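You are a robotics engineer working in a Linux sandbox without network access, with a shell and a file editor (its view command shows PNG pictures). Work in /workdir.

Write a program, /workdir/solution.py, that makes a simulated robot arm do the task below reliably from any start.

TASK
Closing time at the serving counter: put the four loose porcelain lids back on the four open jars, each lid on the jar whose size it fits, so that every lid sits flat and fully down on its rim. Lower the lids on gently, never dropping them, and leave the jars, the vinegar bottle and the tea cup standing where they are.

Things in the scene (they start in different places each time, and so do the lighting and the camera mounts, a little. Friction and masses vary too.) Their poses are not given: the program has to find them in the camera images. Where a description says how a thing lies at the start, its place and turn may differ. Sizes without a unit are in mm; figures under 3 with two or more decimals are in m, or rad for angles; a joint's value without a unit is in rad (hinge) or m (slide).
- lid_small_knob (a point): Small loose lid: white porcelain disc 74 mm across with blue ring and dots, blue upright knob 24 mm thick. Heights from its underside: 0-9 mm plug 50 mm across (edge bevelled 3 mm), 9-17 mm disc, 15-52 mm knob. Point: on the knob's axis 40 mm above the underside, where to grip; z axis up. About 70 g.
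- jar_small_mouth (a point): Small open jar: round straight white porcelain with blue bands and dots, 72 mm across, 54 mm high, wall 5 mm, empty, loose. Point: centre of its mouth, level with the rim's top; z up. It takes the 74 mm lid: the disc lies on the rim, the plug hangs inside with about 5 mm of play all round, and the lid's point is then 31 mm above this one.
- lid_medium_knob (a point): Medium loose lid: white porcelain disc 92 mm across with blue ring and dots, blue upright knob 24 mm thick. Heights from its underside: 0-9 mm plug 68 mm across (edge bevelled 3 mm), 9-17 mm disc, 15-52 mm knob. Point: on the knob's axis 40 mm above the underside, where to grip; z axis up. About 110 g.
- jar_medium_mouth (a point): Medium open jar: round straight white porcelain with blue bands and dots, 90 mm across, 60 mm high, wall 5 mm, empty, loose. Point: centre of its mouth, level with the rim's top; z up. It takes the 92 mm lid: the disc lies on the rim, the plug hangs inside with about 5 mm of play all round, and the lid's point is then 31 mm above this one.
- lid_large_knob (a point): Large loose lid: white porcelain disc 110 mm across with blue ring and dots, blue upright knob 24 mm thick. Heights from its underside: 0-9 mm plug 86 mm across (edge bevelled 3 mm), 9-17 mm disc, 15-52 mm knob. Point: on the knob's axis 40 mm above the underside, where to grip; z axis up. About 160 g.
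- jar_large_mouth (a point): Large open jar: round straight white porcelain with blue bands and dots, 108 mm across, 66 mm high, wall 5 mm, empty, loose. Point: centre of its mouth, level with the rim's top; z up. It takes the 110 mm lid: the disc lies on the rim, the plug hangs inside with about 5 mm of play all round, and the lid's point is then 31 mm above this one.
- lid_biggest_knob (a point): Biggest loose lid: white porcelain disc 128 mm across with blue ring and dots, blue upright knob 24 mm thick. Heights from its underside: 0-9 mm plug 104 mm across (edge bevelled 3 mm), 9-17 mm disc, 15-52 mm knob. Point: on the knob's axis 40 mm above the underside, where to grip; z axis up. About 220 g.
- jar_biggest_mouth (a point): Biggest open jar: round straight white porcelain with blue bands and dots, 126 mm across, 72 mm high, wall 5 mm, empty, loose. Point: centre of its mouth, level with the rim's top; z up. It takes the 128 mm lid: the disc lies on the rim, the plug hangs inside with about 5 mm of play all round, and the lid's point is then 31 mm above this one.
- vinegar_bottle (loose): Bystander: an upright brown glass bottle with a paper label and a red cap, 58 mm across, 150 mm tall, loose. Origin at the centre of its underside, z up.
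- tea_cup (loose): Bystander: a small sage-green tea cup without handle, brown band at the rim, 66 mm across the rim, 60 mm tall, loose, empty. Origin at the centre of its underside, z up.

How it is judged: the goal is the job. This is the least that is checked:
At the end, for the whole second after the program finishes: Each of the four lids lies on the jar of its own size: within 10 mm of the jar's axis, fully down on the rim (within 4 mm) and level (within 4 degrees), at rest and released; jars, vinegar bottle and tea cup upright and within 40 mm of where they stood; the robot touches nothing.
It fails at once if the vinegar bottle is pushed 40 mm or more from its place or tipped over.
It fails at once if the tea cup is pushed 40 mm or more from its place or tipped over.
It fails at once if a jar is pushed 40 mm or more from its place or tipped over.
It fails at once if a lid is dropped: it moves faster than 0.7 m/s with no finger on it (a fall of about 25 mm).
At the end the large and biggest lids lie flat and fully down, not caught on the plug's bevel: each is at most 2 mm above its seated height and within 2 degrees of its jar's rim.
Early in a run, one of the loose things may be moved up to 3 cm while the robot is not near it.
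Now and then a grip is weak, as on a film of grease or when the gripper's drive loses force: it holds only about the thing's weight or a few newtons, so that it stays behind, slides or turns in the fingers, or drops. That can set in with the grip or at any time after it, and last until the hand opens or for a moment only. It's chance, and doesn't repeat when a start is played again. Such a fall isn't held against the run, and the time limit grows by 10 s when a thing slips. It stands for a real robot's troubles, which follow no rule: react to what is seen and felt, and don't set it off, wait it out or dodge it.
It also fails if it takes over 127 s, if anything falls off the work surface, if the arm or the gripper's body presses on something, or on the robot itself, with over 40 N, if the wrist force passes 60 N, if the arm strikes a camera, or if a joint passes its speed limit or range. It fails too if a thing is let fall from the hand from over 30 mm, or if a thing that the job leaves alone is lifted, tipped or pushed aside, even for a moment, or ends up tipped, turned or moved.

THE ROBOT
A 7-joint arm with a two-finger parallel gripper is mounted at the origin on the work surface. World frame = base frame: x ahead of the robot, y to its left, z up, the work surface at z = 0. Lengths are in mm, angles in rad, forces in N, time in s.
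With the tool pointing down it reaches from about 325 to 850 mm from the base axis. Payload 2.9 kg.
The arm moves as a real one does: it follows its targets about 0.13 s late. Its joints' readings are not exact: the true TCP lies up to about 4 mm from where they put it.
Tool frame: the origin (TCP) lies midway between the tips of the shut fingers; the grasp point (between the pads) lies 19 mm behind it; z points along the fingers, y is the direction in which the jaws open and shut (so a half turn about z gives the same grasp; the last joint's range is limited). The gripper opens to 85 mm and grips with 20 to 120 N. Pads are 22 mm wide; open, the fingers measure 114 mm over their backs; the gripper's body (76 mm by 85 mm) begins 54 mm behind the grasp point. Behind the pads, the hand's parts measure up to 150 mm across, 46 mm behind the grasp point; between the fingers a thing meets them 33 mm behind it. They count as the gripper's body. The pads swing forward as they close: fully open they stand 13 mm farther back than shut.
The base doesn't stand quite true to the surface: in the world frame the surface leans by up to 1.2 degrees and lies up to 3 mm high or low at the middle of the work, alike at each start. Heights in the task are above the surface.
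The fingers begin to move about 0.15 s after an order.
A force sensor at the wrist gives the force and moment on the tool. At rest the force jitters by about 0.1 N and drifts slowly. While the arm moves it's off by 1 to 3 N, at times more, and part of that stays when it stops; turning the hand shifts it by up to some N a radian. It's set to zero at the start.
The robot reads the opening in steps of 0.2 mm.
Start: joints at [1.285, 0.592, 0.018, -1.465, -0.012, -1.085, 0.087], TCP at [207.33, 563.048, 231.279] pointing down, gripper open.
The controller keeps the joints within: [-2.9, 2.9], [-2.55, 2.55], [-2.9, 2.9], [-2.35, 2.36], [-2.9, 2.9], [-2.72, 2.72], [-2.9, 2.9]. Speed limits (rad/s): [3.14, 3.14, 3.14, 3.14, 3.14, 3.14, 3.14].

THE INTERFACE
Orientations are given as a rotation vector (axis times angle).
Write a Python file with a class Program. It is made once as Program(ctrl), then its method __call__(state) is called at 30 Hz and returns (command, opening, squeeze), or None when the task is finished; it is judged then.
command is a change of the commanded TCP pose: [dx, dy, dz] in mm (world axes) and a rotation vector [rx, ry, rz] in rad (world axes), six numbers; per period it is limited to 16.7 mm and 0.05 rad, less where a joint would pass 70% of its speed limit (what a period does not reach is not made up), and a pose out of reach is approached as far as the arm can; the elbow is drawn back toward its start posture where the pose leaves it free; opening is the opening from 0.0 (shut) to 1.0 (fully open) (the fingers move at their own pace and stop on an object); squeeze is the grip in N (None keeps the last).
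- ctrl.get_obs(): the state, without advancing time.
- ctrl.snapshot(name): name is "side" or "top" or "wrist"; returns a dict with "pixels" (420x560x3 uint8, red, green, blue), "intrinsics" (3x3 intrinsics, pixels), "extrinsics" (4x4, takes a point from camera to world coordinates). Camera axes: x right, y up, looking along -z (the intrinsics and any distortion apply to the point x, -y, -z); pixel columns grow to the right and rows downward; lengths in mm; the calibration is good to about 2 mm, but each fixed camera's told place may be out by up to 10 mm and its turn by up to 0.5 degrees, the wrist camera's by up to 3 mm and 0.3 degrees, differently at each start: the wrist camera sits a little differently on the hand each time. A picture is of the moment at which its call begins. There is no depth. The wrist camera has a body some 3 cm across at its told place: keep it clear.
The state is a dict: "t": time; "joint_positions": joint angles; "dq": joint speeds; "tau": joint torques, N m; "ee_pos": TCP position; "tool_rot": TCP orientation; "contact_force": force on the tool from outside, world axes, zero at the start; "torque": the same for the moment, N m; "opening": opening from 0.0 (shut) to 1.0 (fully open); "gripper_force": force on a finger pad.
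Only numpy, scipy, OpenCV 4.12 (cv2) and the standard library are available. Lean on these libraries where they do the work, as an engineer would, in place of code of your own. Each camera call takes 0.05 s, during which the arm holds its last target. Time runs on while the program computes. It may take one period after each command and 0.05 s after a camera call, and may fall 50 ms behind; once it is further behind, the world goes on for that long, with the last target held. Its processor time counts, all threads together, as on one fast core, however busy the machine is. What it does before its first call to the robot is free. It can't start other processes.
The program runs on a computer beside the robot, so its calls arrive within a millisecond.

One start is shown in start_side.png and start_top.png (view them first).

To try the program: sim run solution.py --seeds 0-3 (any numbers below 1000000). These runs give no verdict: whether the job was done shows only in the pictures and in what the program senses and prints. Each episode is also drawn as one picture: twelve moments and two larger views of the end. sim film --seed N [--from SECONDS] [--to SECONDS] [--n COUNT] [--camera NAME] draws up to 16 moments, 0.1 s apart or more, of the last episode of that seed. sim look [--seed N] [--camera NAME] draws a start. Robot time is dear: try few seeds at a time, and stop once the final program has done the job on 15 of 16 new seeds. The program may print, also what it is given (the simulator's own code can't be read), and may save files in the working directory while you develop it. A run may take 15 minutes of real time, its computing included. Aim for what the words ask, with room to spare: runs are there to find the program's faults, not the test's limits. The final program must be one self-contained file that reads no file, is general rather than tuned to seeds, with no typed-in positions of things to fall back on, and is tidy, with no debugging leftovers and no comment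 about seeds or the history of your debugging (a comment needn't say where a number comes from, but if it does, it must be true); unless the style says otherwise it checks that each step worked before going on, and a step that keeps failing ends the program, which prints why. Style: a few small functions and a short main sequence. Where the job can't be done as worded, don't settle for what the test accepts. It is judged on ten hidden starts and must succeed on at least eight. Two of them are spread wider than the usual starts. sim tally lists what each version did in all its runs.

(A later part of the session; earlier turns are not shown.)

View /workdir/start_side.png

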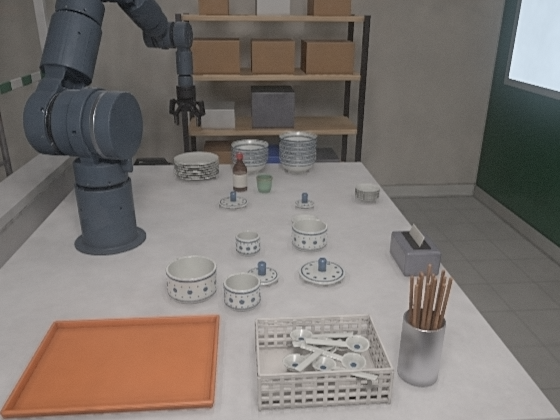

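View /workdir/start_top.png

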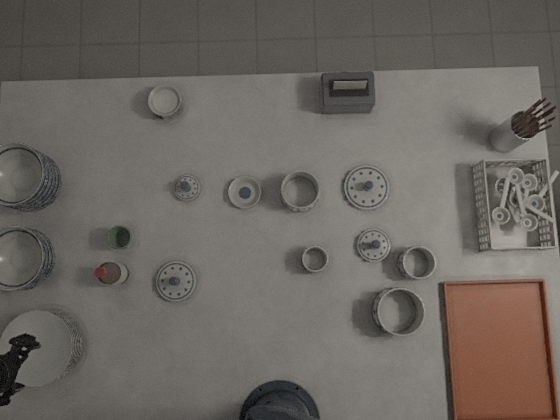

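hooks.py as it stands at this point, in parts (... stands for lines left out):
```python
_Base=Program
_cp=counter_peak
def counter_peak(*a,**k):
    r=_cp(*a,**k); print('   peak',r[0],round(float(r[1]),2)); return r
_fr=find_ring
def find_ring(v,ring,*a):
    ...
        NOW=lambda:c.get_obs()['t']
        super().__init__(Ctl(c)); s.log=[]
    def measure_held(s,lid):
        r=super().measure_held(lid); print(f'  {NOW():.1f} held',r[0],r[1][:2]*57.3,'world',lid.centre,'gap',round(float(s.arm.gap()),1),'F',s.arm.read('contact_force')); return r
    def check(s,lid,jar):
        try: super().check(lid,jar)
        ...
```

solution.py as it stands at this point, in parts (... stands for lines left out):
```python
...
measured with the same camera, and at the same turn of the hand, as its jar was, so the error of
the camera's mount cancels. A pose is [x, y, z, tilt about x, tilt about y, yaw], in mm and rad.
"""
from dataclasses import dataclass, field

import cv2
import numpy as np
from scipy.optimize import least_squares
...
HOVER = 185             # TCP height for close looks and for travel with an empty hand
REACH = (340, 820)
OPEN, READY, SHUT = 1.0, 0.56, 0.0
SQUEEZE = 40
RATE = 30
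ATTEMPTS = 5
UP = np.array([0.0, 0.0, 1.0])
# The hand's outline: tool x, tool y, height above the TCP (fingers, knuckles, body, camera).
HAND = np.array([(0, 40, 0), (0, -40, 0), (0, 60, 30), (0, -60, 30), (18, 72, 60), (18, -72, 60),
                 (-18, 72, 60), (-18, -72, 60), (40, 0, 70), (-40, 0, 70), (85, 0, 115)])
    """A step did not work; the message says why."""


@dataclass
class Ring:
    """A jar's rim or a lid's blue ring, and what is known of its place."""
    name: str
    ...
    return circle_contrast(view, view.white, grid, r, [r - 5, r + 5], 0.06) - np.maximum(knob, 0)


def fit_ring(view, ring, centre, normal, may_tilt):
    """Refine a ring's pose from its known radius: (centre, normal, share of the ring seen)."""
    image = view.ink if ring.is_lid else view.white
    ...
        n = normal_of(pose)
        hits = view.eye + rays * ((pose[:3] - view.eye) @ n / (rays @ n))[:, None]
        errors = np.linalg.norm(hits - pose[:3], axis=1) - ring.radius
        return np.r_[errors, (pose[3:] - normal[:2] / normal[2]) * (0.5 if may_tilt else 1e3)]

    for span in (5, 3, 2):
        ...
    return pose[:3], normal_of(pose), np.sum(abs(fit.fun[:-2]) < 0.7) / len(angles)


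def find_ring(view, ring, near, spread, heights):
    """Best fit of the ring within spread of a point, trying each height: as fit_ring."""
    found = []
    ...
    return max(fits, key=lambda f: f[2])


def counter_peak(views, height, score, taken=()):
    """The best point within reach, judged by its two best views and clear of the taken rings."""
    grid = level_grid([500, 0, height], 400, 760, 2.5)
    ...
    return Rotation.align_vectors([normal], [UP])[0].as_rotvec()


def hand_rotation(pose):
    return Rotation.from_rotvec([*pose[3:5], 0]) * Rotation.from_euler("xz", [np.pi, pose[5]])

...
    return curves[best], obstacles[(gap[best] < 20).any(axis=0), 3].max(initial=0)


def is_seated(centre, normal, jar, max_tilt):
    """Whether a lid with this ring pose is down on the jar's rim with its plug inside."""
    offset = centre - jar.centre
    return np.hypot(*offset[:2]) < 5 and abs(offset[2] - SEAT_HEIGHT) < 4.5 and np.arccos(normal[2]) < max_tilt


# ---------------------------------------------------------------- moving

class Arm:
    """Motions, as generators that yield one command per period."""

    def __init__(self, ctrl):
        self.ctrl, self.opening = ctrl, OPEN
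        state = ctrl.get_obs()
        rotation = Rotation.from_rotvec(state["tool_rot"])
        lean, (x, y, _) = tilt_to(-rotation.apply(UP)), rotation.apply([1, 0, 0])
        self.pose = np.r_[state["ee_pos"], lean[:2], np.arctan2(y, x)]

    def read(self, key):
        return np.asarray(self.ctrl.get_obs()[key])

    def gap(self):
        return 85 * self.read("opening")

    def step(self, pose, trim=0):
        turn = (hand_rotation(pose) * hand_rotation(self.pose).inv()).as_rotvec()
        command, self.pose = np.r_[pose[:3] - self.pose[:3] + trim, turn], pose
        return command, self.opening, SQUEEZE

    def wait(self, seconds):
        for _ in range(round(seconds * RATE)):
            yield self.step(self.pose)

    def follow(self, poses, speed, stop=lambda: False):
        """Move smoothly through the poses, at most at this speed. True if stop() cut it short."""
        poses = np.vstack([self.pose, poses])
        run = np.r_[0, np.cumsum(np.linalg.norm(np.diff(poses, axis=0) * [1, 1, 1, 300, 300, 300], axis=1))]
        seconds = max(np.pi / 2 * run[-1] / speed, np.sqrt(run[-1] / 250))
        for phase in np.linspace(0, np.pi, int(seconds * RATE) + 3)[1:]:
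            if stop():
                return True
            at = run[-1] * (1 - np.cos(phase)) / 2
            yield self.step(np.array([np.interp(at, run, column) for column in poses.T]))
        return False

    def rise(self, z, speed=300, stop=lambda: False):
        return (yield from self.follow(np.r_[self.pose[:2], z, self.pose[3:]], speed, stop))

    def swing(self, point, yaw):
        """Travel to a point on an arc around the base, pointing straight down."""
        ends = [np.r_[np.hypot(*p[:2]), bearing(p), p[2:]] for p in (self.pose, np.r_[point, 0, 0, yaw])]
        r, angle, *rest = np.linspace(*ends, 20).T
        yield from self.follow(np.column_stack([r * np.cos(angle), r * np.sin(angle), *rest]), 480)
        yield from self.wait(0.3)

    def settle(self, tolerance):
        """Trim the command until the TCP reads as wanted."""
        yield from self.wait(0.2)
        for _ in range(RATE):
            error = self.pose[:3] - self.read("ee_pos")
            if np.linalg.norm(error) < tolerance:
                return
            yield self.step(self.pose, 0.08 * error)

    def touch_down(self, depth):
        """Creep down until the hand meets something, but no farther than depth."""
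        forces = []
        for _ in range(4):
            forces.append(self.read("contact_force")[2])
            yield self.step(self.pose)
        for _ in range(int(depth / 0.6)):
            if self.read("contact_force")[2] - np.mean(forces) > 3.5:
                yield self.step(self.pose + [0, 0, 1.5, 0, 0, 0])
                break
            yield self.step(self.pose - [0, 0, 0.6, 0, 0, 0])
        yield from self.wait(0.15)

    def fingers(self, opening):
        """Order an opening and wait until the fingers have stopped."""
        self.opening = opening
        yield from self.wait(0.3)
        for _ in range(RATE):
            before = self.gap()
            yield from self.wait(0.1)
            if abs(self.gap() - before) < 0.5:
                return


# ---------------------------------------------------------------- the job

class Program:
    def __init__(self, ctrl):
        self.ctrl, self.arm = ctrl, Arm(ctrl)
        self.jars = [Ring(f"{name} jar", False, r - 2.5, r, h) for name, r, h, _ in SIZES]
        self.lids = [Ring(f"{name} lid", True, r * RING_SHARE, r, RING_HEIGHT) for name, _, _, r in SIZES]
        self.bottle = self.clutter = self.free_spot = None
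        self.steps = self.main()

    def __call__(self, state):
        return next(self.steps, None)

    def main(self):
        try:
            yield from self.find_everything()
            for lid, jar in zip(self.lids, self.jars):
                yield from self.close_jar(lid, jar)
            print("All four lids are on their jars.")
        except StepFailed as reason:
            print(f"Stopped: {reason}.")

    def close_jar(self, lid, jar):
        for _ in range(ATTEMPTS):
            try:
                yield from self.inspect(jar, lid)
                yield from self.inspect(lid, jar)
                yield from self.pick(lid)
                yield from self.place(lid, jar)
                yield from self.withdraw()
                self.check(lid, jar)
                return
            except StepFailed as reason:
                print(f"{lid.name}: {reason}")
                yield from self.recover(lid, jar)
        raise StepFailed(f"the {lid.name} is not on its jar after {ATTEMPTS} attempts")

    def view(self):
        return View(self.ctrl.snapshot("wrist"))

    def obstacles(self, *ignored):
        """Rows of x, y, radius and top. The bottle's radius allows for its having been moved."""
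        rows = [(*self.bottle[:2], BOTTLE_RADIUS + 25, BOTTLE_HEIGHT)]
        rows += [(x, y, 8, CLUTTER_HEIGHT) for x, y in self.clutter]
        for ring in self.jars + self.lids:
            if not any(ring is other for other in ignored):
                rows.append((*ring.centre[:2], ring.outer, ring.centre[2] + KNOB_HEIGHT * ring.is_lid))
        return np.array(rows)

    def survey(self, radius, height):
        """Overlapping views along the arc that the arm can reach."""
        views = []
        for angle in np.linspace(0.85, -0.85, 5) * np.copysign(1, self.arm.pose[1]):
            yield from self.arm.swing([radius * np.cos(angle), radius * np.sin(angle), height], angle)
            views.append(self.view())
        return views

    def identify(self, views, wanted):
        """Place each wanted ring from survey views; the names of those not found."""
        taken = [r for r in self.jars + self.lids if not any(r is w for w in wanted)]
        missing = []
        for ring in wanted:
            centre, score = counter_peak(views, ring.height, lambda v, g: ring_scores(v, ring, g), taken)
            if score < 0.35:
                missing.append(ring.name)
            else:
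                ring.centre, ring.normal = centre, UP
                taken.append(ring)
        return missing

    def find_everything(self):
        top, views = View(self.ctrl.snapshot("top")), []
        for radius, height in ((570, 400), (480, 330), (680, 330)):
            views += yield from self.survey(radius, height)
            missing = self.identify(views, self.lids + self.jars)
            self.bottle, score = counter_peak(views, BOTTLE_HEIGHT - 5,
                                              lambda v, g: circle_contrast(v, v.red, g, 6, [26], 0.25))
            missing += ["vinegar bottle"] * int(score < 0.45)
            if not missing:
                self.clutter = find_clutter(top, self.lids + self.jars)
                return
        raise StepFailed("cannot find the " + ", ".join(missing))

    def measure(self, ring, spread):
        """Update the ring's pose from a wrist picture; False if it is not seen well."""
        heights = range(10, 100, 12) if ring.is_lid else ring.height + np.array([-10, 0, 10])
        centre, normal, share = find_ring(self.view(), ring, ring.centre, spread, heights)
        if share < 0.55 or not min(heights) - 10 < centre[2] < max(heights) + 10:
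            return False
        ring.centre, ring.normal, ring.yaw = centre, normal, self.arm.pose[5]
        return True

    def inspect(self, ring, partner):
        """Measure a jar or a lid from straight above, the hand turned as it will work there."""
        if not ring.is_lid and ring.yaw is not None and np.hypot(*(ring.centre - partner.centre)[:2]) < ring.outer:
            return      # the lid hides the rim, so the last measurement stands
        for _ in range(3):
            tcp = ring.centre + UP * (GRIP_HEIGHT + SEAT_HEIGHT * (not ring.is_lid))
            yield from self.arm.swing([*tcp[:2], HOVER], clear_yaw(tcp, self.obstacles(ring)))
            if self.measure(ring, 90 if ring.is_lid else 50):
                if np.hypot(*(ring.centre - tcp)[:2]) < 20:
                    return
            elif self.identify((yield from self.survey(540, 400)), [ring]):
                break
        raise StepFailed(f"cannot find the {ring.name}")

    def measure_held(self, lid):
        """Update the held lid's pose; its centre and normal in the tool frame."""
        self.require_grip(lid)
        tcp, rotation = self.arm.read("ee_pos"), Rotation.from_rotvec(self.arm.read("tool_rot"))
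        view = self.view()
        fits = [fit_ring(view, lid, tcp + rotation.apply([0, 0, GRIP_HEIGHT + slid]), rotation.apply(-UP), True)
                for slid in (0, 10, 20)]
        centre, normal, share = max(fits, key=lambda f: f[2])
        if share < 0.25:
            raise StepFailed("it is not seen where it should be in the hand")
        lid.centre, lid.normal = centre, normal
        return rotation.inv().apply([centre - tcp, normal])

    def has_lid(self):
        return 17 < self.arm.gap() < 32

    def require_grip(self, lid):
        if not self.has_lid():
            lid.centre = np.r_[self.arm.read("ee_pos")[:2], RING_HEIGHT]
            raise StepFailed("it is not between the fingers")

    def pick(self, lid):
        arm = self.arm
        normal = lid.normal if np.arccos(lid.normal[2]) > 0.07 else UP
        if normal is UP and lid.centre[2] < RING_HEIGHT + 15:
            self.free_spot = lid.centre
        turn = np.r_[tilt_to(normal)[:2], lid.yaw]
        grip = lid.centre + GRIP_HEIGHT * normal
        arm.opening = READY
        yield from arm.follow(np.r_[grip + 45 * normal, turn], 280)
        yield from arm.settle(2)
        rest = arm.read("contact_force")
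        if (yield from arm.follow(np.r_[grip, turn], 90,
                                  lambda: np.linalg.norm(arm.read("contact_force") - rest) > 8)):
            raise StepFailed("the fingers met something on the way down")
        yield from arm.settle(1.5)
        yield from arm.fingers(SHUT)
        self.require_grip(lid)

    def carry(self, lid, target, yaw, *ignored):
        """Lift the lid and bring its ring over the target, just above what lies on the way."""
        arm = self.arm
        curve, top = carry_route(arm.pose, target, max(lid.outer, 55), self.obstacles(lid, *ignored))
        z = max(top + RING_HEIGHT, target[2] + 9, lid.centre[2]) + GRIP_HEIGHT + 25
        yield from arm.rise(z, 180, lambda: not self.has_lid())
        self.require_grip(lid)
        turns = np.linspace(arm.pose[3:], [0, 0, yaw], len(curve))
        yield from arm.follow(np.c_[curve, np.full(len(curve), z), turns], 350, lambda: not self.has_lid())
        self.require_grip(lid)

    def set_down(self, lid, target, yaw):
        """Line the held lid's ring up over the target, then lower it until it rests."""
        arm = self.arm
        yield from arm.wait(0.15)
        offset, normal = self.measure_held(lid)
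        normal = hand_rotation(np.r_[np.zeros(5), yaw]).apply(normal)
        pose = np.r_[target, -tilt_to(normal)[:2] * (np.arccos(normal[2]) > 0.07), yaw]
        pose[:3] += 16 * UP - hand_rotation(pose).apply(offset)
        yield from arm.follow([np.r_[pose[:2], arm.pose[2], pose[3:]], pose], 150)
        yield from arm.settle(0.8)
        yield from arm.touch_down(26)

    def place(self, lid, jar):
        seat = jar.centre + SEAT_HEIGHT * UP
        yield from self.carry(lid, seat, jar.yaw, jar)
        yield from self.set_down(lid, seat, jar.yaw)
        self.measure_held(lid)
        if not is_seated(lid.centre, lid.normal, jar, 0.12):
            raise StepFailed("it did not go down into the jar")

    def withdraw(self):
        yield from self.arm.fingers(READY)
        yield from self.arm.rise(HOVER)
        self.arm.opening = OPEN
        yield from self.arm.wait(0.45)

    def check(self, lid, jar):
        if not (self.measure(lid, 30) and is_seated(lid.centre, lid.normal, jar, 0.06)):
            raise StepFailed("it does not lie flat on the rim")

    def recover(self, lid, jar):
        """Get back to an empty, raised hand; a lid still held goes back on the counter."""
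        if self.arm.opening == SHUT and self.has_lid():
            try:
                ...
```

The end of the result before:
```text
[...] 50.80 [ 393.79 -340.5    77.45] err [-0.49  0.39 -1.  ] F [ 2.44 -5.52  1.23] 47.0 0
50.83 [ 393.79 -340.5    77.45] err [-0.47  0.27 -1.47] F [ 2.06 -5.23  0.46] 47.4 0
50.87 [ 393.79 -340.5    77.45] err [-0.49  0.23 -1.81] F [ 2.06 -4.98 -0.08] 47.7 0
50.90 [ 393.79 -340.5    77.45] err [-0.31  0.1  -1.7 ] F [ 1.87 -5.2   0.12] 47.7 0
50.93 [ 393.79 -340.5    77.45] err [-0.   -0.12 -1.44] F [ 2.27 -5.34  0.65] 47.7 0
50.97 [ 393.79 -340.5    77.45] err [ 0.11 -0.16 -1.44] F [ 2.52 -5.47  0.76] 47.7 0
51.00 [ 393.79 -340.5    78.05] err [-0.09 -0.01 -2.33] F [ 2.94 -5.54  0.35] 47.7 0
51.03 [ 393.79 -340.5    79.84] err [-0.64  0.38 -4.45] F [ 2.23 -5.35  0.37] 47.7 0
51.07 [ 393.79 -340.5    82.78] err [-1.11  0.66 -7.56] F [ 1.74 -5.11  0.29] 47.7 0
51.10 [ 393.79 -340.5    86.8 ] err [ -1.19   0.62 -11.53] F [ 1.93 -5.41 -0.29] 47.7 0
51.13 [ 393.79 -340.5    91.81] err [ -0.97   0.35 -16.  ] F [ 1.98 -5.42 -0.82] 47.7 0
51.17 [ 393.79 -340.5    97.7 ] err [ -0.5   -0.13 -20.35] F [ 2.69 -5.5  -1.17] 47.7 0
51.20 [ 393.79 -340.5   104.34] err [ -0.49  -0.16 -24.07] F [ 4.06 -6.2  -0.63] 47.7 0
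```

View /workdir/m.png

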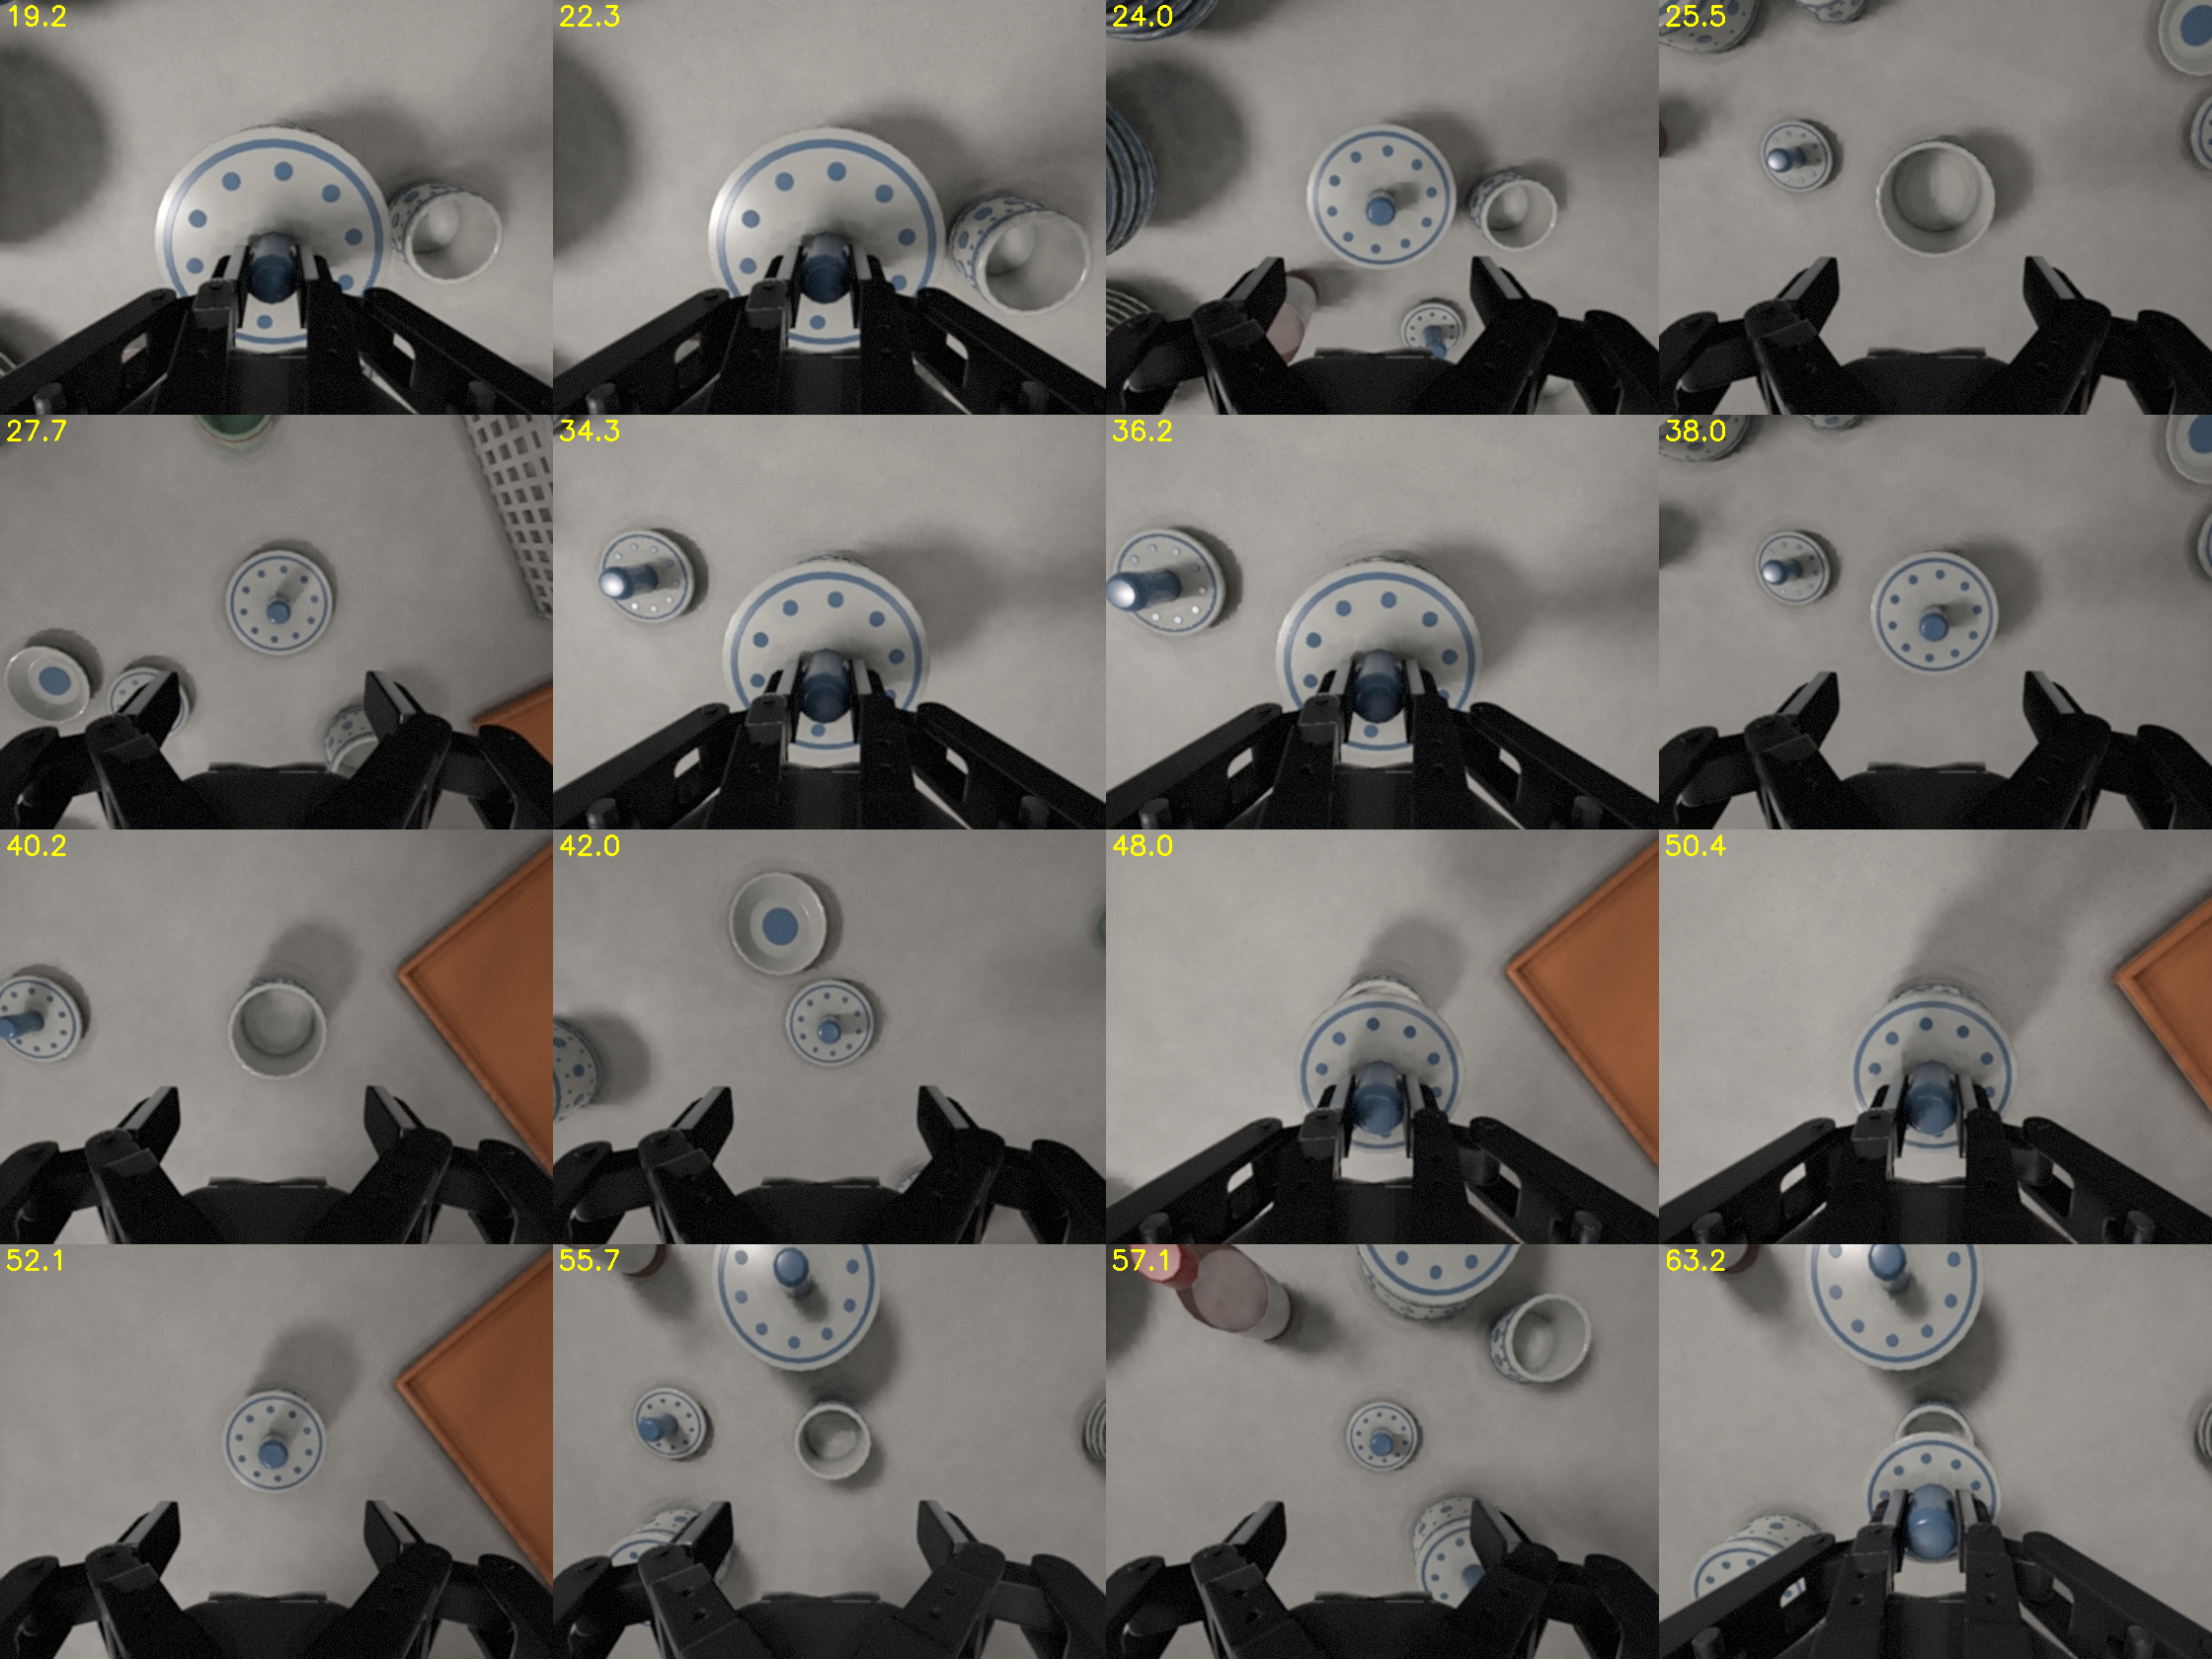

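```bash
cd /workdir; python3 - <<'E'
s=open('solution.py').read()
a=s.index('class Arm:')
s=s[:a]+'''class Arm:
    """Motions, as generators that yield one command per period. pose is the commanded pose."""

    def __init__(self, ctrl):
        self.ctrl, self.opening = ctrl, OPEN
        x, y, _ = Rotation.from_rotvec(self.read("tool_rot")).apply([1, 0, 0])
        self.pose = np.r_[START_TCP, 0, 0, np.arctan2(y, x)]

    def read(self, key):
        return np.array(self.ctrl.get_obs()[key])

    def gap(self):
        return 85 * self.read("opening")

    def holds_knob(self):
        return self.opening == SHUT and 17 < self.gap() < 32

    def step(self, pose):
        turn = (hand_rotation(pose) * hand_rotation(self.pose).inv()).as_rotvec()
        command, self.pose = np.r_[pose[:3] - self.pose[:3], turn], pose
        return command, self.opening, SQUEEZE

    def shift(self, by):
        return self.step(self.pose + np.r_[by, 0, 0, 0])

    def wait(self, seconds):
        for _ in range(round(seconds * RATE)):
            yield self.step(self.pose)

    def follow(self, poses, speed, stop=lambda: False):
        """Move smoothly through the poses, at most at this speed, unless stop() says otherwise."""
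        poses = np.vstack([self.pose, poses])
        run = np.r_[0, np.cumsum(np.linalg.norm(np.diff(poses, axis=0) * [1, 1, 1, 300, 300, 300], axis=1))]
        seconds = max(np.pi / 2 * run[-1] / speed, np.sqrt(run[-1] / 250))
        for phase in np.linspace(0, np.pi, int(seconds * RATE) + 3)[1:]:
            if stop():
                return
            at = run[-1] * (1 - np.cos(phase)) / 2
            yield self.step(np.array([np.interp(at, run, column) for column in poses.T]))

    def rise(self, z, speed, stop=lambda: False):
        yield from self.follow(np.r_[self.pose[:2], z, self.pose[3:]], speed, stop)

    def swing(self, point, yaw):
        """Travel to a point on an arc around the base, pointing straight down."""
        ends = [np.r_[np.hypot(*p[:2]), bearing(p), p[2:]] for p in (self.pose, np.r_[point, 0, 0, yaw])]
        r, angle, *rest = np.linspace(*ends, 20).T
        yield from self.follow(np.column_stack([r * np.cos(angle), r * np.sin(angle), *rest]), 480)
        yield from self.wait(0.3)

    def descend(self, tcp, axis, slow_from, stop_at):
        """Feel down the line through tcp, creeping between two heights above it. True on contact."""
        rest = []
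        for _ in range(6):
            rest.append(self.read("contact_force") @ axis)
            yield self.step(self.pose)
        for tick in range(6 * RATE):
            if self.read("contact_force") @ axis > np.mean(rest[2:]) + TOUCH:
                yield from self.ease_off(axis, np.mean(rest[2:]))
                return True
            offset = self.read("ee_pos") - tcp
            height = offset @ axis
            if height < stop_at:
                break
            speed = np.clip(3 * (height - slow_from), CREEP, min(70, CREEP + 8 * tick))
            yield self.shift(-speed / RATE * axis - 0.05 * (offset - height * axis))
        return False

    def ease_off(self, axis, rest):
        """Take back the command's lead over the arm, and all but a light touch of the force."""
        yield self.shift((self.read("ee_pos") - self.pose[:3]) @ axis * axis)
        for _ in range(5):
            yield self.shift(0.02 * max(self.read("contact_force") @ axis - rest - TOUCH, 0) * axis)

    def fingers(self, opening):
        """Order an opening and wait until the fingers have stopped."""
        self.opening = opening
        yield from self.wait(0.3)
        for _ in range(10):
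            before = self.gap()
            yield from self.wait(0.1)
            if abs(self.gap() - before) < 0.5:
                return


# ---------------------------------------------------------------- the job

class Program:
    def __init__(self, ctrl):
        self.ctrl, self.arm = ctrl, Arm(ctrl)
        self.jars = [Ring(f"{name} jar", False, r - 2.5, r, h) for name, r, h, _ in SIZES]
        self.lids = [Ring(f"{name} lid", True, r * RING_SHARE, r, RING_HEIGHT) for name, _, _, r in SIZES]
        self.bottle = self.clutter = self.free_spot = None
        self.steps = self.main()

    def __call__(self, state):
        return next(self.steps, None)

    def main(self):
        try:
            yield from self.find_everything()
            for lid, jar in zip(self.lids, self.jars):
                yield from self.close_jar(lid, jar)
            print("All four lids are on their jars.")
        except StepFailed as reason:
            print(f"Stopped: {reason}.")

    def close_jar(self, lid, jar):
        """Look, and put the lid on, until a look shows it lying flat on the rim."""
        self.free_spot = lid.centre
        for attempt in range(ATTEMPTS + 1):
            if not covers(lid, jar):
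                yield from self.inspect(jar)
            yield from self.inspect(lid, jar.yaw if covers(lid, jar) else None)
            if is_seated(lid, jar, 0.06):
                return
            if attempt == ATTEMPTS:
                raise StepFailed(f"the {lid.name} is not on its jar after {ATTEMPTS} attempts")
            try:
                yield from self.pick(lid)
                yield from self.place(lid, jar)
            except StepFailed as reason:
                print(f"{lid.name}: {reason}")
                yield from self.put_back(lid)
            yield from self.withdraw()

    def view(self):
        return View(self.ctrl.snapshot("wrist"))

    def rings_but(self, *ignored):
        return [ring for ring in self.jars + self.lids if ring not in ignored]

    def obstacles(self, *ignored):
        """Rows of x, y, radius and top. The bottle's radius allows for its having been moved."""
        rows = [(*self.bottle[:2], BOTTLE_RADIUS + 25, BOTTLE_HEIGHT)]
        rows += [(x, y, 8, CLUTTER_HEIGHT) for x, y in self.clutter]
        rows += [(*r.centre[:2], r.outer, r.centre[2] + KNOB_HEIGHT * r.is_lid) for r in self.rings_but(*ignored)]
        return np.array(rows)

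    def survey(self, radius, height):
        """Overlapping views along the arc that the arm can reach."""
        views = []
        for angle in np.linspace(0.85, -0.85, 5) * np.copysign(1, self.arm.pose[1]):
            yield from self.arm.swing([radius * np.cos(angle), radius * np.sin(angle), height], angle)
            views.append(self.view())
        return views

    def identify(self, views, wanted):
        """Place each wanted ring from survey views; the names of those not found."""
        taken, missing = self.rings_but(*wanted), []
        for ring in wanted:
            centre, score = counter_peak(views, ring.height, lambda v, g: ring_scores(v, ring, g), taken)
            if score < 0.3:
                missing.append(ring.name)
            else:
                ring.centre, ring.normal = centre, UP
                taken.append(ring)
        return missing

    def find_everything(self):
        top, views = View(self.ctrl.snapshot("top")), []
        for radius, height in ((570, 400), (480, 330), (680, 330)):
            views += yield from self.survey(radius, height)
            missing = self.identify(views, self.lids + self.jars)
            self.bottle, score = counter_peak(views, BOTTLE_HEIGHT - 5, cap_scores)
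            if score < 0.45:
                missing.append("vinegar bottle")
            if not missing:
                self.clutter = find_clutter(top, self.lids + self.jars)
                return
        raise StepFailed("cannot find the " + ", ".join(missing))

    def inspect(self, ring, yaw=None):
        """Measure a jar or a lid from above, the hand turned as it will work there.

        If it is not seen, look from either side in case of glare, then survey the counter for it.
        """
        for attempt, aside in enumerate((0, 70, -70, 0, 70)):
            if attempt == 3 and self.identify((yield from self.survey(540, 400)), [ring]):
                break
            tcp = ring.centre + UP * (GRIP_HEIGHT + SEAT_HEIGHT * (not ring.is_lid))
            turn = clear_yaw(tcp, self.obstacles(ring)) if yaw is None else yaw
            eye = tcp[:2] + aside * np.array([-np.sin(turn), np.cos(turn)])
            yield from self.arm.swing([*eye, HOVER], turn)
            if locate(self.view(), ring):
                if np.hypot(*(ring.centre - tcp)[:2]) > 20:
                    turn = clear_yaw(ring.centre + GRIP_HEIGHT * UP, self.obstacles(ring))
                    yield from self.arm.swing([*ring.centre[:2], HOVER], turn)
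                    locate(self.view(), ring)
                ring.yaw = turn
                return
        raise StepFailed(f"cannot find the {ring.name}")

    def require_grip(self, lid):
        """Note where the lid now is, and fail if the fingers have lost it."""
        lid.centre = np.r_[self.arm.read("ee_pos")[:2], RING_HEIGHT]
        if not self.arm.holds_knob():
            raise StepFailed("it is not between the fingers")

    def measure_held(self, lid):
        """Update the held lid's pose; its centre and normal in the tool frame."""
        self.require_grip(lid)
        tcp, rotation = self.arm.read("ee_pos"), Rotation.from_rotvec(self.arm.read("tool_rot"))
        view = self.view()
        for swung, slid in product((0, 0.25, -0.25), (0, 12, 24)):
            axis = np.array([swung, 0, 1]) / np.hypot(swung, 1)
            guess = tcp + rotation.apply((GRIP_HEIGHT + slid + 19) * axis - 19 * UP)
            centre, normal, share = fit_ring(view, lid, guess, rotation.apply(-axis))
            if share > 0.33:
                lid.centre, lid.normal = centre, normal
                return rotation.inv().apply([centre - tcp, normal])
        raise StepFailed("it is not seen where it should be in the hand")

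    def pick(self, lid):
        arm, axis = self.arm, true_lean(lid.normal)
        if axis is UP and lid.centre[2] < RING_HEIGHT + 15:
            self.free_spot = lid.centre
        tcp = lid.centre + GRIP_HEIGHT * axis
        arm.opening = READY
        yield from arm.follow(np.r_[tcp + 40 * axis, tilt_to(axis)[:2], lid.yaw], 250)
        if (yield from arm.descend(tcp, axis, 2, 2.5)) and (arm.read("ee_pos") - tcp) @ axis > 5:
            raise StepFailed("the fingers met something on the way down")
        yield from arm.fingers(SHUT)
        self.require_grip(lid)

    def carry(self, lid, target, yaw, *ignored):
        """Lift the lid and bring it over the target for its ring, just above what lies on the way."""
        arm = self.arm
        curve, top = carry_route(arm.pose, target, max(lid.outer, 55), self.obstacles(lid, *ignored))
        z = max(max(top + RING_HEIGHT, target[2] + 9) + GRIP_HEIGHT, arm.pose[2]) + 25
        yield from arm.rise(z, 180, lambda: not arm.holds_knob())
        turns = np.linspace(arm.pose[3:], [0, 0, yaw], len(curve))
        yield from arm.follow(np.c_[curve, np.full(len(curve), z), turns], 350, lambda: not arm.holds_knob())
        yield from arm.wait(0.15)
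        self.require_grip(lid)

    def place(self, lid, jar):
        """Line the lid up with the jar by how it sits in the hand, and lower it until it rests."""
        arm, seat = self.arm, jar.centre + SEAT_HEIGHT * UP
        yield from self.carry(lid, seat, jar.yaw, jar)
        offset, normal = self.measure_held(lid)
        normal = true_lean(hand_rotation(np.r_[np.zeros(5), jar.yaw]).apply(normal))
        pose = np.r_[seat, -tilt_to(normal)[:2], jar.yaw]
        pose[:3] -= hand_rotation(pose).apply(offset)
        yield from arm.follow(np.r_[pose[:2], min(arm.pose[2], pose[2] + 45), pose[3:]], 200)
        yield from arm.descend(pose[:3], UP, 12, -8)
        self.measure_held(lid)
        if not is_seated(lid, jar, 0.12):
            raise StepFailed("it did not go down into the jar")

    def put_back(self, lid):
        """Stand a lid that is still in the hand on the counter again, by feel."""
        tcp = self.free_spot + GRIP_HEIGHT * UP
        try:
            if self.arm.holds_knob():
                yield from self.carry(lid, self.free_spot, clear_yaw(tcp, self.obstacles(lid)))
                yield from self.arm.descend(tcp, UP, 20, -10)
        except StepFailed as reason:
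            print(f"{lid.name}, while putting it back: {reason}")

    def withdraw(self):
        yield from self.arm.fingers(READY)
        yield from self.arm.follow(self.arm.pose + np.r_[hand_rotation(self.arm.pose).apply(-35 * UP), 0, 0, 0], 150)
        self.arm.opening = READY
        yield from self.arm.rise(HOVER, 300)
        self.arm.opening = OPEN
        yield from self.arm.wait(0.1)
'''
s=s.replace('''        yield from self.arm.fingers(READY)
        yield from self.arm.follow(self.arm.pose + np.r_[hand_rotation(self.arm.pose).apply(-35 * UP), 0, 0, 0], 150)
        self.arm.opening = READY
        yield from self.arm.rise(HOVER, 300)
        self.arm.opening = OPEN
        yield from self.arm.wait(0.1)
''','''        """Let go, back off the knob along the fingers, and go up to look."""
        arm = self.arm
        yield from arm.fingers(READY)
        clear = arm.pose + np.r_[hand_rotation(arm.pose).apply(-30 * UP), 0, 0, 0]
        yield from arm.follow([clear, np.r_[clear[:2], HOVER, clear[3:]]], 220)
        arm.opening = OPEN
        yield from arm.wait(0.1)
''')
a=s.index('def find_ring'); b=s.index('def counter_peak')
s=s[:a]+'''def locate(view, ring):
    """Find the ring near its last known place and update its pose. False if it is not seen well."""
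    heights = np.arange(10, 100, 12) if ring.is_lid else ring.height + np.array([-10, 0, 10])
    half = ring.outer + (100 if ring.is_lid else 50)
    peaks = []
    for z in heights:
        grid = level_grid([*ring.centre[:2], z], half, half, 1.5)
        scores = ring_scores(view, ring, grid)
        peaks.append((scores.max(), grid.reshape(-1, 3)[scores.argmax()]))
    fits = [fit_ring(view, ring, start, UP) for _, start in sorted(peaks, key=lambda p: -p[0])[:3]]
    centre, normal, share = max(fits, key=lambda fit: fit[2])
    if share < 0.5 or not heights[0] - 10 < centre[2] < heights[-1] + 10:
        return False
    ring.centre, ring.normal = centre, normal
    return True


'''+s[b:]
s=s.replace('def fit_ring(view, ring, centre, normal, may_tilt):','def fit_ring(view, ring, centre, normal):').replace('0.5 if may_tilt else','0.5 if ring.is_lid else')
s=s.replace('''def fit_ring(''','''def cap_scores(view, grid):
    """Per grid point: how much it looks like the centre of the bottle's red cap."""
    return circle_contrast(view, view.red, grid, 6, [26], 0.25)


def fit_ring(''')
a=s.index('def is_seated'); b=s.index('# ---------------------------------------------------------------- moving')
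s=s[:a]+'''def covers(lid, jar):
    """Whether the lid lies over the jar and hides its rim."""
    return np.hypot(*(lid.centre - jar.centre)[:2]) < jar.outer


def is_seated(lid, jar, max_tilt):
    """Whether the lid is down on the jar's rim with its plug inside."""
    offset = lid.centre - jar.centre
    return np.hypot(*offset[:2]) < 5 and abs(offset[2] - SEAT_HEIGHT) < 4.5 and lid.normal[2] > np.cos(max_tilt)


'''+s[b:]
s=s.replace('''def hand_rotation''','''def true_lean(normal):
    """The normal, or the vertical if it leans by no more than can be measured."""
    return normal if normal[2] < np.cos(0.07) else UP


def hand_rotation''')
s=s.replace('@dataclass\n','@dataclass(eq=False)\n').replace('from dataclasses import dataclass, field\n','from dataclasses import dataclass, field\nfrom itertools import product\n')
s=s.replace('SQUEEZE = 40\n','SQUEEZE = 40\nTOUCH = 4               # rise in force that counts as contact, N\nCREEP = 16              # speed at which contact is made, mm/s\nSTART_TCP = (207.33, 563.048, 231.279)      # where the arm is commanded to be at the start\n')
open('solution.py','w').write(s)
h=open('hooks.py').read()
a=h.index('_fr=');b=h.index('class Ctl')
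h=h[:a]+'''_fit=fit_ring; SH=[]
def fit_ring(*a):
    r=_fit(*a); SH.append(round(float(r[2]),2)); return r
_lo=locate
def locate(v,ring):
    SH.clear(); r=_lo(v,ring); print(f'  {NOW():.1f} see',ring.name,r,ring.centre,'tilt',ring.normal[:2]*57.3,SH); return r
_is=is_seated
def is_seated(l,j,t):
    r=_is(l,j,t)
    if covers(l,j): print('      SEAT' if t<.1 else '      down',r,l.centre-j.centre)
    return r
'''+h[b:]
a=h.index('    def check');b=h.index('    def __call__')
h=h[:a]+h[b:]
h=h.replace("r=super().measure_held(lid); print","SH.clear(); r=super().measure_held(lid); print").replace("'world',lid.centre,'gap',round(float(s.arm.gap()),1),","SH,")
h=h.replace("print('   peak',r[0],round(float(r[1]),2))","print(r[0][:2].astype(int),round(float(r[1]),2),end=' ')")
open('hooks.py','w').write(h)
E
cat solution.py hooks.py > dev.py; time sim run dev.py --seeds 1-4
```

```text
seed 1: ran (75.88 s, 2.26 s of it while the program computed)
  peaks (forces smoothed over 0.04 s; joint_speed as a share of its limit): {'wrist_N': 19.88, 'joint_speed': 0.39}
  printed:
    [ 295 -342] 0.75 [ 552 -377] 0.96 [457 150] 0.55 [457 270] 0.33 [485 412] 0.51 [ 447 -152] 0.63 [572 182] 0.69 [ 662 -202] 0.96 [ 635 -105] 1.0   12.4 see biggest jar True [485.87 411.23  67.63] tilt [0. 0.] [0.66, 0.66, 0.64]
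      16.3 see biggest lid True [ 295.84 -342.25   20.73] tilt [0.31 0.6 ] [1.0, 1.0, 1.0]
      24.5 held [-0.47 -2.21  9.68] [-0.81 -0.63] [0.69] F [-0.8   0.5  -1.89]
      26.6 held [-0.9  -2.22  9.57] [-0.11 -0.92] [0.7] F [-1.37 -0.83  2.62]
          down True [0.86 0.68 8.34]
      28.5 see biggest lid True [487.36 412.32  76.4 ] tilt [0.47 0.69] [1.0, 1.0, 0.5]
          SEAT True [1.49 1.09 8.78]
      31.1 see large jar True [ 446.75 -150.82   66.18] tilt [ 0. -0.] [0.71, 0.71, 0.71]
      32.6 see large lid True [ 553.3  -379.25   18.37] tilt [-0.36  0.78] [1.0, 1.0, 0.59]
      37.5 held [-0.39 -1.97  8.6 ] [-0.15 -0.35] [0.76] F [-3.32  0.85 -1.74]
      39.6 held [-0.46 -1.99  8.46] [-0.3 -0.8] [0.76] F [-1.61  2.45 12.69]
          down True [-0.01 -0.18  7.11]
      41.5 see large lid True [ 446.59 -151.19   74.19] tilt [-0.12  1.39] [0.99, 1.0, 0.69]
          SEAT True [-0.17 -0.37  8.01]
      43.3 see medium jar True [570.67 182.47  56.47] tilt [0. 0.] [0.92, 0.92, 0.92]
      44.7 see medium lid True [456.8  147.55  15.39] tilt [-0.8   0.49] [0.97, 0.97, 0.63]
      49.6 held [-1.08 -2.19 14.97] [ 0.79 -1.65] [0.73] F [-1.96 -0.13 -0.46]
      51.6 held [-1.04 -1.97 14.8 ] [ 0.79 -1.69] [0.73] F [-2.48 -0.62  4.28]
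          down True [1.5  0.24 7.57]
      53.5 see medium lid True [572.4  183.35  64.54] tilt [-0.1   1.51] [1.0, 1.0, 0.53]
          SEAT True [1.73 0.88 8.08]
      55.9 see small jar True [ 663.55 -203.03   52.78] tilt [0. 0.] [0.96, 0.94, 0.94]
      59.7 see small lid True [447.38 244.88  10.18] tilt [0.48 2.31] [1.0, 1.0, 0.61]
      61.5 see small lid True [446.82 249.    10.95] tilt [0.04 3.03] [1.0, 1.0, 1.0]
      69.6 held [ 0.42 -2.12  7.08] [-4.44 -0.32] [0.57] F [-4.1   2.2  -0.51]
      72.3 held [ 0.4  -2.13  6.66] [-1.9  -0.67] [0.58] F [-4.55  2.67 10.87]
          down True [ 0.33 -0.77  9.2 ]
      74.5 see small lid True [ 665.03 -203.98   59.76] tilt [0.23 1.36] [1.0, 1.0, 0.99]
          SEAT True [ 1.49 -0.96  6.98]
    All four lids are on their jars.
    saved 339158
seed 2: ran (74.73 s, 2.38 s of it while the program computed)
  peaks (forces smoothed over 0.04 s; joint_speed as a share of its limit): {'wrist_N': 30.37, 'joint_speed': 0.29}
  printed:
    [585  -5] 1.0 [ 502 -465] 1.0 [500 107] 0.79 [ 462 -172] 0.59 [ 617 -227] 0.72 [ 350 -362] 0.68 [ 495 -360] 0.93 [575 245] 0.67 [557 455] 1.0   10.3 see biggest jar True [ 613.3  -225.29   71.17] tilt [ 0. -0.] [0.71, 0.69, 0.7]
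      11.7 see biggest lid True [584.5   -4.25  15.58] tilt [0.46 0.57] [1.0, 1.0, 0.61]
      16.7 held [2.5  0.55 9.06] [-0.22 -0.37] [0.74] F [-1.36 -0.13 -2.65]
      18.6 held [2.4  0.63 9.11] [ 0.08 -0.63] [0.74] F [-3.85  2.39 13.8 ]
          down True [ 0.31 -0.53  7.57]
      20.6 see biggest lid True [ 614.34 -226.65   79.71] tilt [0.15 0.62] [1.0, 1.0, 1.0]
          SEAT True [ 1.04 -1.36  8.54]
      22.1 see large jar True [ 348.83 -358.79   66.93] tilt [ 0. -0.] [0.84, 0.81, 0.8]
      23.5 see large lid True [ 504.4  -464.12   17.85] tilt [0.42 0.56] [0.99, 1.0, 0.58]
      28.6 held [-0.58  0.47  8.49] [-0.19 -0.71] [0.77] F [-1.46 -0.34 -2.37]
      31.2 held [-0.66  0.55  8.41] [ 0.05 -1.25] [0.77] F [ 0.59  0.93 11.75]
          down True [-0.26  0.06  6.98]
      33.1 see large lid True [ 348.33 -359.17   74.76] tilt [0.5  0.96] [1.0, 1.0, 0.66]
          SEAT True [-0.5  -0.38  7.83]
      34.2 see medium jar True [ 493.67 -358.45   60.27] tilt [0. 0.] [0.96, 0.97, 0.96]
      36.6 see medium lid True [497.17 105.34  14.41] tilt [-0.94 -0.3 ] [1.0, 1.0, 0.64]
      43.9 held [-1.92  0.46  9.69] [ 0.37 -0.68] [0.73] F [-1.05 -0.37 -0.39]
      46.3 held [-1.79  0.5   9.49] [-0.1  -1.34] [0.73] F [-3.65  5.87 23.64]
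          down True [ 0.3  -0.59  7.37]
      48.2 see medium lid True [ 494.46 -360.06   67.84] tilt [0.81 0.81] [1.0, 1.0, 0.58]
          SEAT True [ 0.8  -1.61  7.57]
      51.0 see small jar True [571.65 241.43  47.93] tilt [0. 0.] [0.78, 0.79, 0.79]
      53.1 see small lid True [ 459.02 -171.13   12.66] tilt [ 1.66 -0.14] [1.0, 1.0, 0.56]
      59.9 held [0.51 0.33 6.6 ] [-5.01 -0.08] [0.59] F [-0.59 -0.44 -0.11]
      62.6 held [1.23 0.36 2.64] [-1.42  0.  ] [0.61] F [-1.21  2.1  18.34]
          down True [-0.18  0.37  9.2 ]
      64.9 see small lid True [574.38 237.09  55.76] tilt [0.58 0.74] [1.0, 1.0, 1.0]
          SEAT False [ 2.73 -4.34  7.84]
      68.7 held [0.12 0.49 7.97] [-5.07 -0.76] [0.6] F [-0.71  0.1  -0.54]
      71.1 held [0.31 0.5  7.8 ] [-5.22 -0.84] [0.6] F [-1.07 -0.4   8.14]
          down True [ 0.39  0.05 10.31]
      73.4 see small lid True [572.47 241.32  55.1 ] tilt [0.69 0.26] [1.0, 1.0, 1.0]
          SEAT True [ 0.82 -0.12  7.18]
    All four lids are on their jars.
    saved 354135
seed 3: ran (74.89 s, 2.23 s of it while the program computed)
  peaks (forces smoothed over 0.04 s; joint_speed as a share of its limit): {'wrist_N': 18.69, 'joint_speed': 0.3}
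  printed:
    [617 -92] 0.99 [660 257] 0.99 [445 140] 0.7 [ 640 -257] 0.69 [495 350] 0.55 [ 437 -352] 0.8 [695  62] 0.89 [582  62] 0.82 [ 340 -297] 0.8   12.2 see biggest jar True [492.64 350.11  67.18] tilt [-0. -0.] [0.96, 0.96, 0.96]
      14.4 see biggest lid True [615.4  -96.53  17.92] tilt [0.32 0.52] [1.0, 1.0, 1.0]
      21.7 held [0.04 0.1  8.89] [ 0.05 -0.36] [0.7] F [ 0.51 -0.47 -2.14]
      24.2 held [-0.12  0.05  8.77] [ 0.33 -0.33] [0.69] F [ 0.32  1.25 12.18]
          down True [-0.37 -0.42  9.82]
      26.0 see biggest lid True [492.1  349.6   78.03] tilt [-0.12  0.12] [1.0, 1.0, 0.62]
          SEAT True [-0.54 -0.51 10.85]
      29.3 see large jar True [ 432.98 -350.34   67.33] tilt [ 0. -0.] [0.87, 0.88, 0.86]
      32.3 see large lid True [659.75 256.    13.75] tilt [0.52 0.2 ] [1.0, 1.0, 0.68]
      40.8 held [0.72 0.07 9.7 ] [ 0.4  -0.39] [0.76] F [-0.89 -1.44 -0.97]
      43.5 held [0.79 0.17 9.58] [-0.15 -0.66] [0.76] F [-1.44  1.76 14.3 ]
          down True [ 0.09 -0.6   8.07]
      45.5 see large lid True [ 433.8  -351.54   75.76] tilt [0.67 0.26] [1.0, 1.0, 0.59]
          SEAT True [ 0.81 -1.2   8.42]
      48.1 see medium jar True [696.29  61.97  56.5 ] tilt [ 0. -0.] [0.92, 0.93, 0.94]
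      49.8 see medium lid True [444.14 143.28  16.04] tilt [-1.23 -0.28] [1.0, 0.98, 0.67]
      55.5 held [-1.06 -0.01  9.22] [0.24 0.64] [0.73] F [-0.23 -0.32 -1.49]
      57.9 held [-1.06  0.02  9.24] [0.1  0.13] [0.72] F [-2.38  0.61 13.79]
          down True [ 0.85 -0.28  9.18]
      59.9 see medium lid True [697.66  61.49  66.23] tilt [-0.4  -0.55] [1.0, 1.0, 1.0]
          SEAT True [ 1.37 -0.49  9.73]
      61.0 see small jar True [576.87  58.58  50.22] tilt [ 0. -0.] [0.98, 0.98, 0.98]
      62.8 see small lid True [ 638.14 -257.87   14.77] tilt [1.32 0.02] [1.0, 1.0, 1.0]
      69.0 held [0.31 0.06 6.26] [-2.86  0.06] [0.57] F [ 0.29 -0.59 -0.76]
      71.6 held [0.23 0.1  5.92] [-2.89  0.49] [0.59] F [-0.59 -0.74  3.15]
          down True [ 1.26 -0.11  8.91]
      73.5 see small lid True [578.36  58.71  58.42] tilt [0.77 0.48] [1.0, 1.0, 1.0]
          SEAT True [1.48 0.13 8.19]
    All four lids are on their jars.
    saved 366700
seed 4: ran (65.03 s, 2.2 s of it while the program computed)
  peaks (forces smoothed over 0.04 s; joint_speed as a share of its limit): {'wrist_N': 22.34, 'joint_speed': 0.34}
  printed:
    [522 185] 0.95 [ 615 -335] 0.99 [702 130] 0.89 [600 -10] 0.62 [ 670 -197] 0.67 [ 410 -177] 0.39 [617 287] 0.6 [ 395 -365] 0.6 [547 457] 1.0   10.4 see biggest jar True [ 665.31 -199.44   68.74] tilt [0. 0.] [0.68, 0.68, 0.7]
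      12.4 see biggest lid True [519.94 183.45  12.7 ] tilt [-0.06  0.42] [1.0, 1.0, 0.52]
      18.6 held [ 3.23 -0.02  9.06] [-1.08 -0.32] [0.64] F [ 0.45  2.65 -1.92]
      20.6 held [ 3.2  -0.01  8.99] [-0.68 -1.  ] [0.63] F [-1.35  4.89 14.11]
          down True [ 0.45 -0.59  7.76]
      22.5 see biggest lid True [ 666.37 -200.58   77.36] tilt [-0.36  0.25] [1.0, 1.0, 0.58]
          SEAT True [ 1.06 -1.15  8.62]
      23.9 see large jar True [ 409.81 -175.04   63.46] tilt [ 0. -0.] [0.76, 0.77, 0.74]
      25.8 see large lid True [ 609.43 -338.73   14.47] tilt [-0.25  0.95] [1.0, 1.0, 0.64]
      31.4 held [ 1.38 -0.15  7.74] [0.01 0.16] [0.72] F [ 0.56  2.32 -1.7 ]
      33.4 held [1.61 0.06 6.64] [-0.62 -0.32] [0.74] F [1.83 3.72 5.06]
          down True [-0.05 -0.6   7.94]
      35.3 see large lid True [ 409.51 -175.77   71.31] tilt [-0.27 -0.69] [1.0, 1.0, 0.63]
          SEAT True [-0.3  -0.73  7.85]
      37.6 see medium jar True [617.68 286.07  53.88] tilt [0. 0.] [0.88, 0.9, 0.9]
      39.0 see medium lid True [703.19 125.05  10.67] tilt [-0.5   0.17] [1.0, 1.0, 0.61]
      43.6 held [0.57 0.09 8.33] [-0.65 -0.04] [0.72] F [ 0.67  1.55 -0.79]
      45.4 held [0.51 0.09 8.25] [-0.45 -0.3 ] [0.72] F [-0.27  0.48  2.49]
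          down True [0.58 0.03 6.57]
      47.4 see medium lid True [618.61 286.63  60.98] tilt [-0.72  0.06] [1.0, 1.0, 0.61]
          SEAT True [0.93 0.57 7.1 ]
      50.5 see small jar True [ 392.9  -363.28   51.9 ] tilt [ 0. -0.] [0.87, 0.9, 0.89]
      52.6 see small lid True [599.21 -10.42   9.46] tilt [0.62 0.36] [0.99, 0.99, 0.64]
      59.1 held [ 1.39 -0.13  7.47] [-3.43  0.88] [0.52] F [ 1.89  3.14 -0.5 ]
      61.7 held [1.49 0.03 7.09] [-3.35  0.49] [0.52] F [ 1.25  7.05 20.99]
          down True [ 0.21 -0.93  7.19]
      63.7 see small lid True [ 393.52 -364.61   59.09] tilt [0.3  0.72] [1.0, 1.0, 1.0]
          SEAT True [ 0.62 -1.34  7.19]
    All four lids are on their jars.
    saved 341041
seed 1 drawn, picture: /workdir/pics/film_9_1.png
seed 2 drawn, picture: /workdir/pics/film_9_2.png
seed 3 drawn, picture: /workdir/pics/film_9_3.png
seed 4 drawn, picture: /workdir/pics/film_9_4.png
4 run

real	2m53.902s
user	0m0.050s
sys	0m0.009s
```

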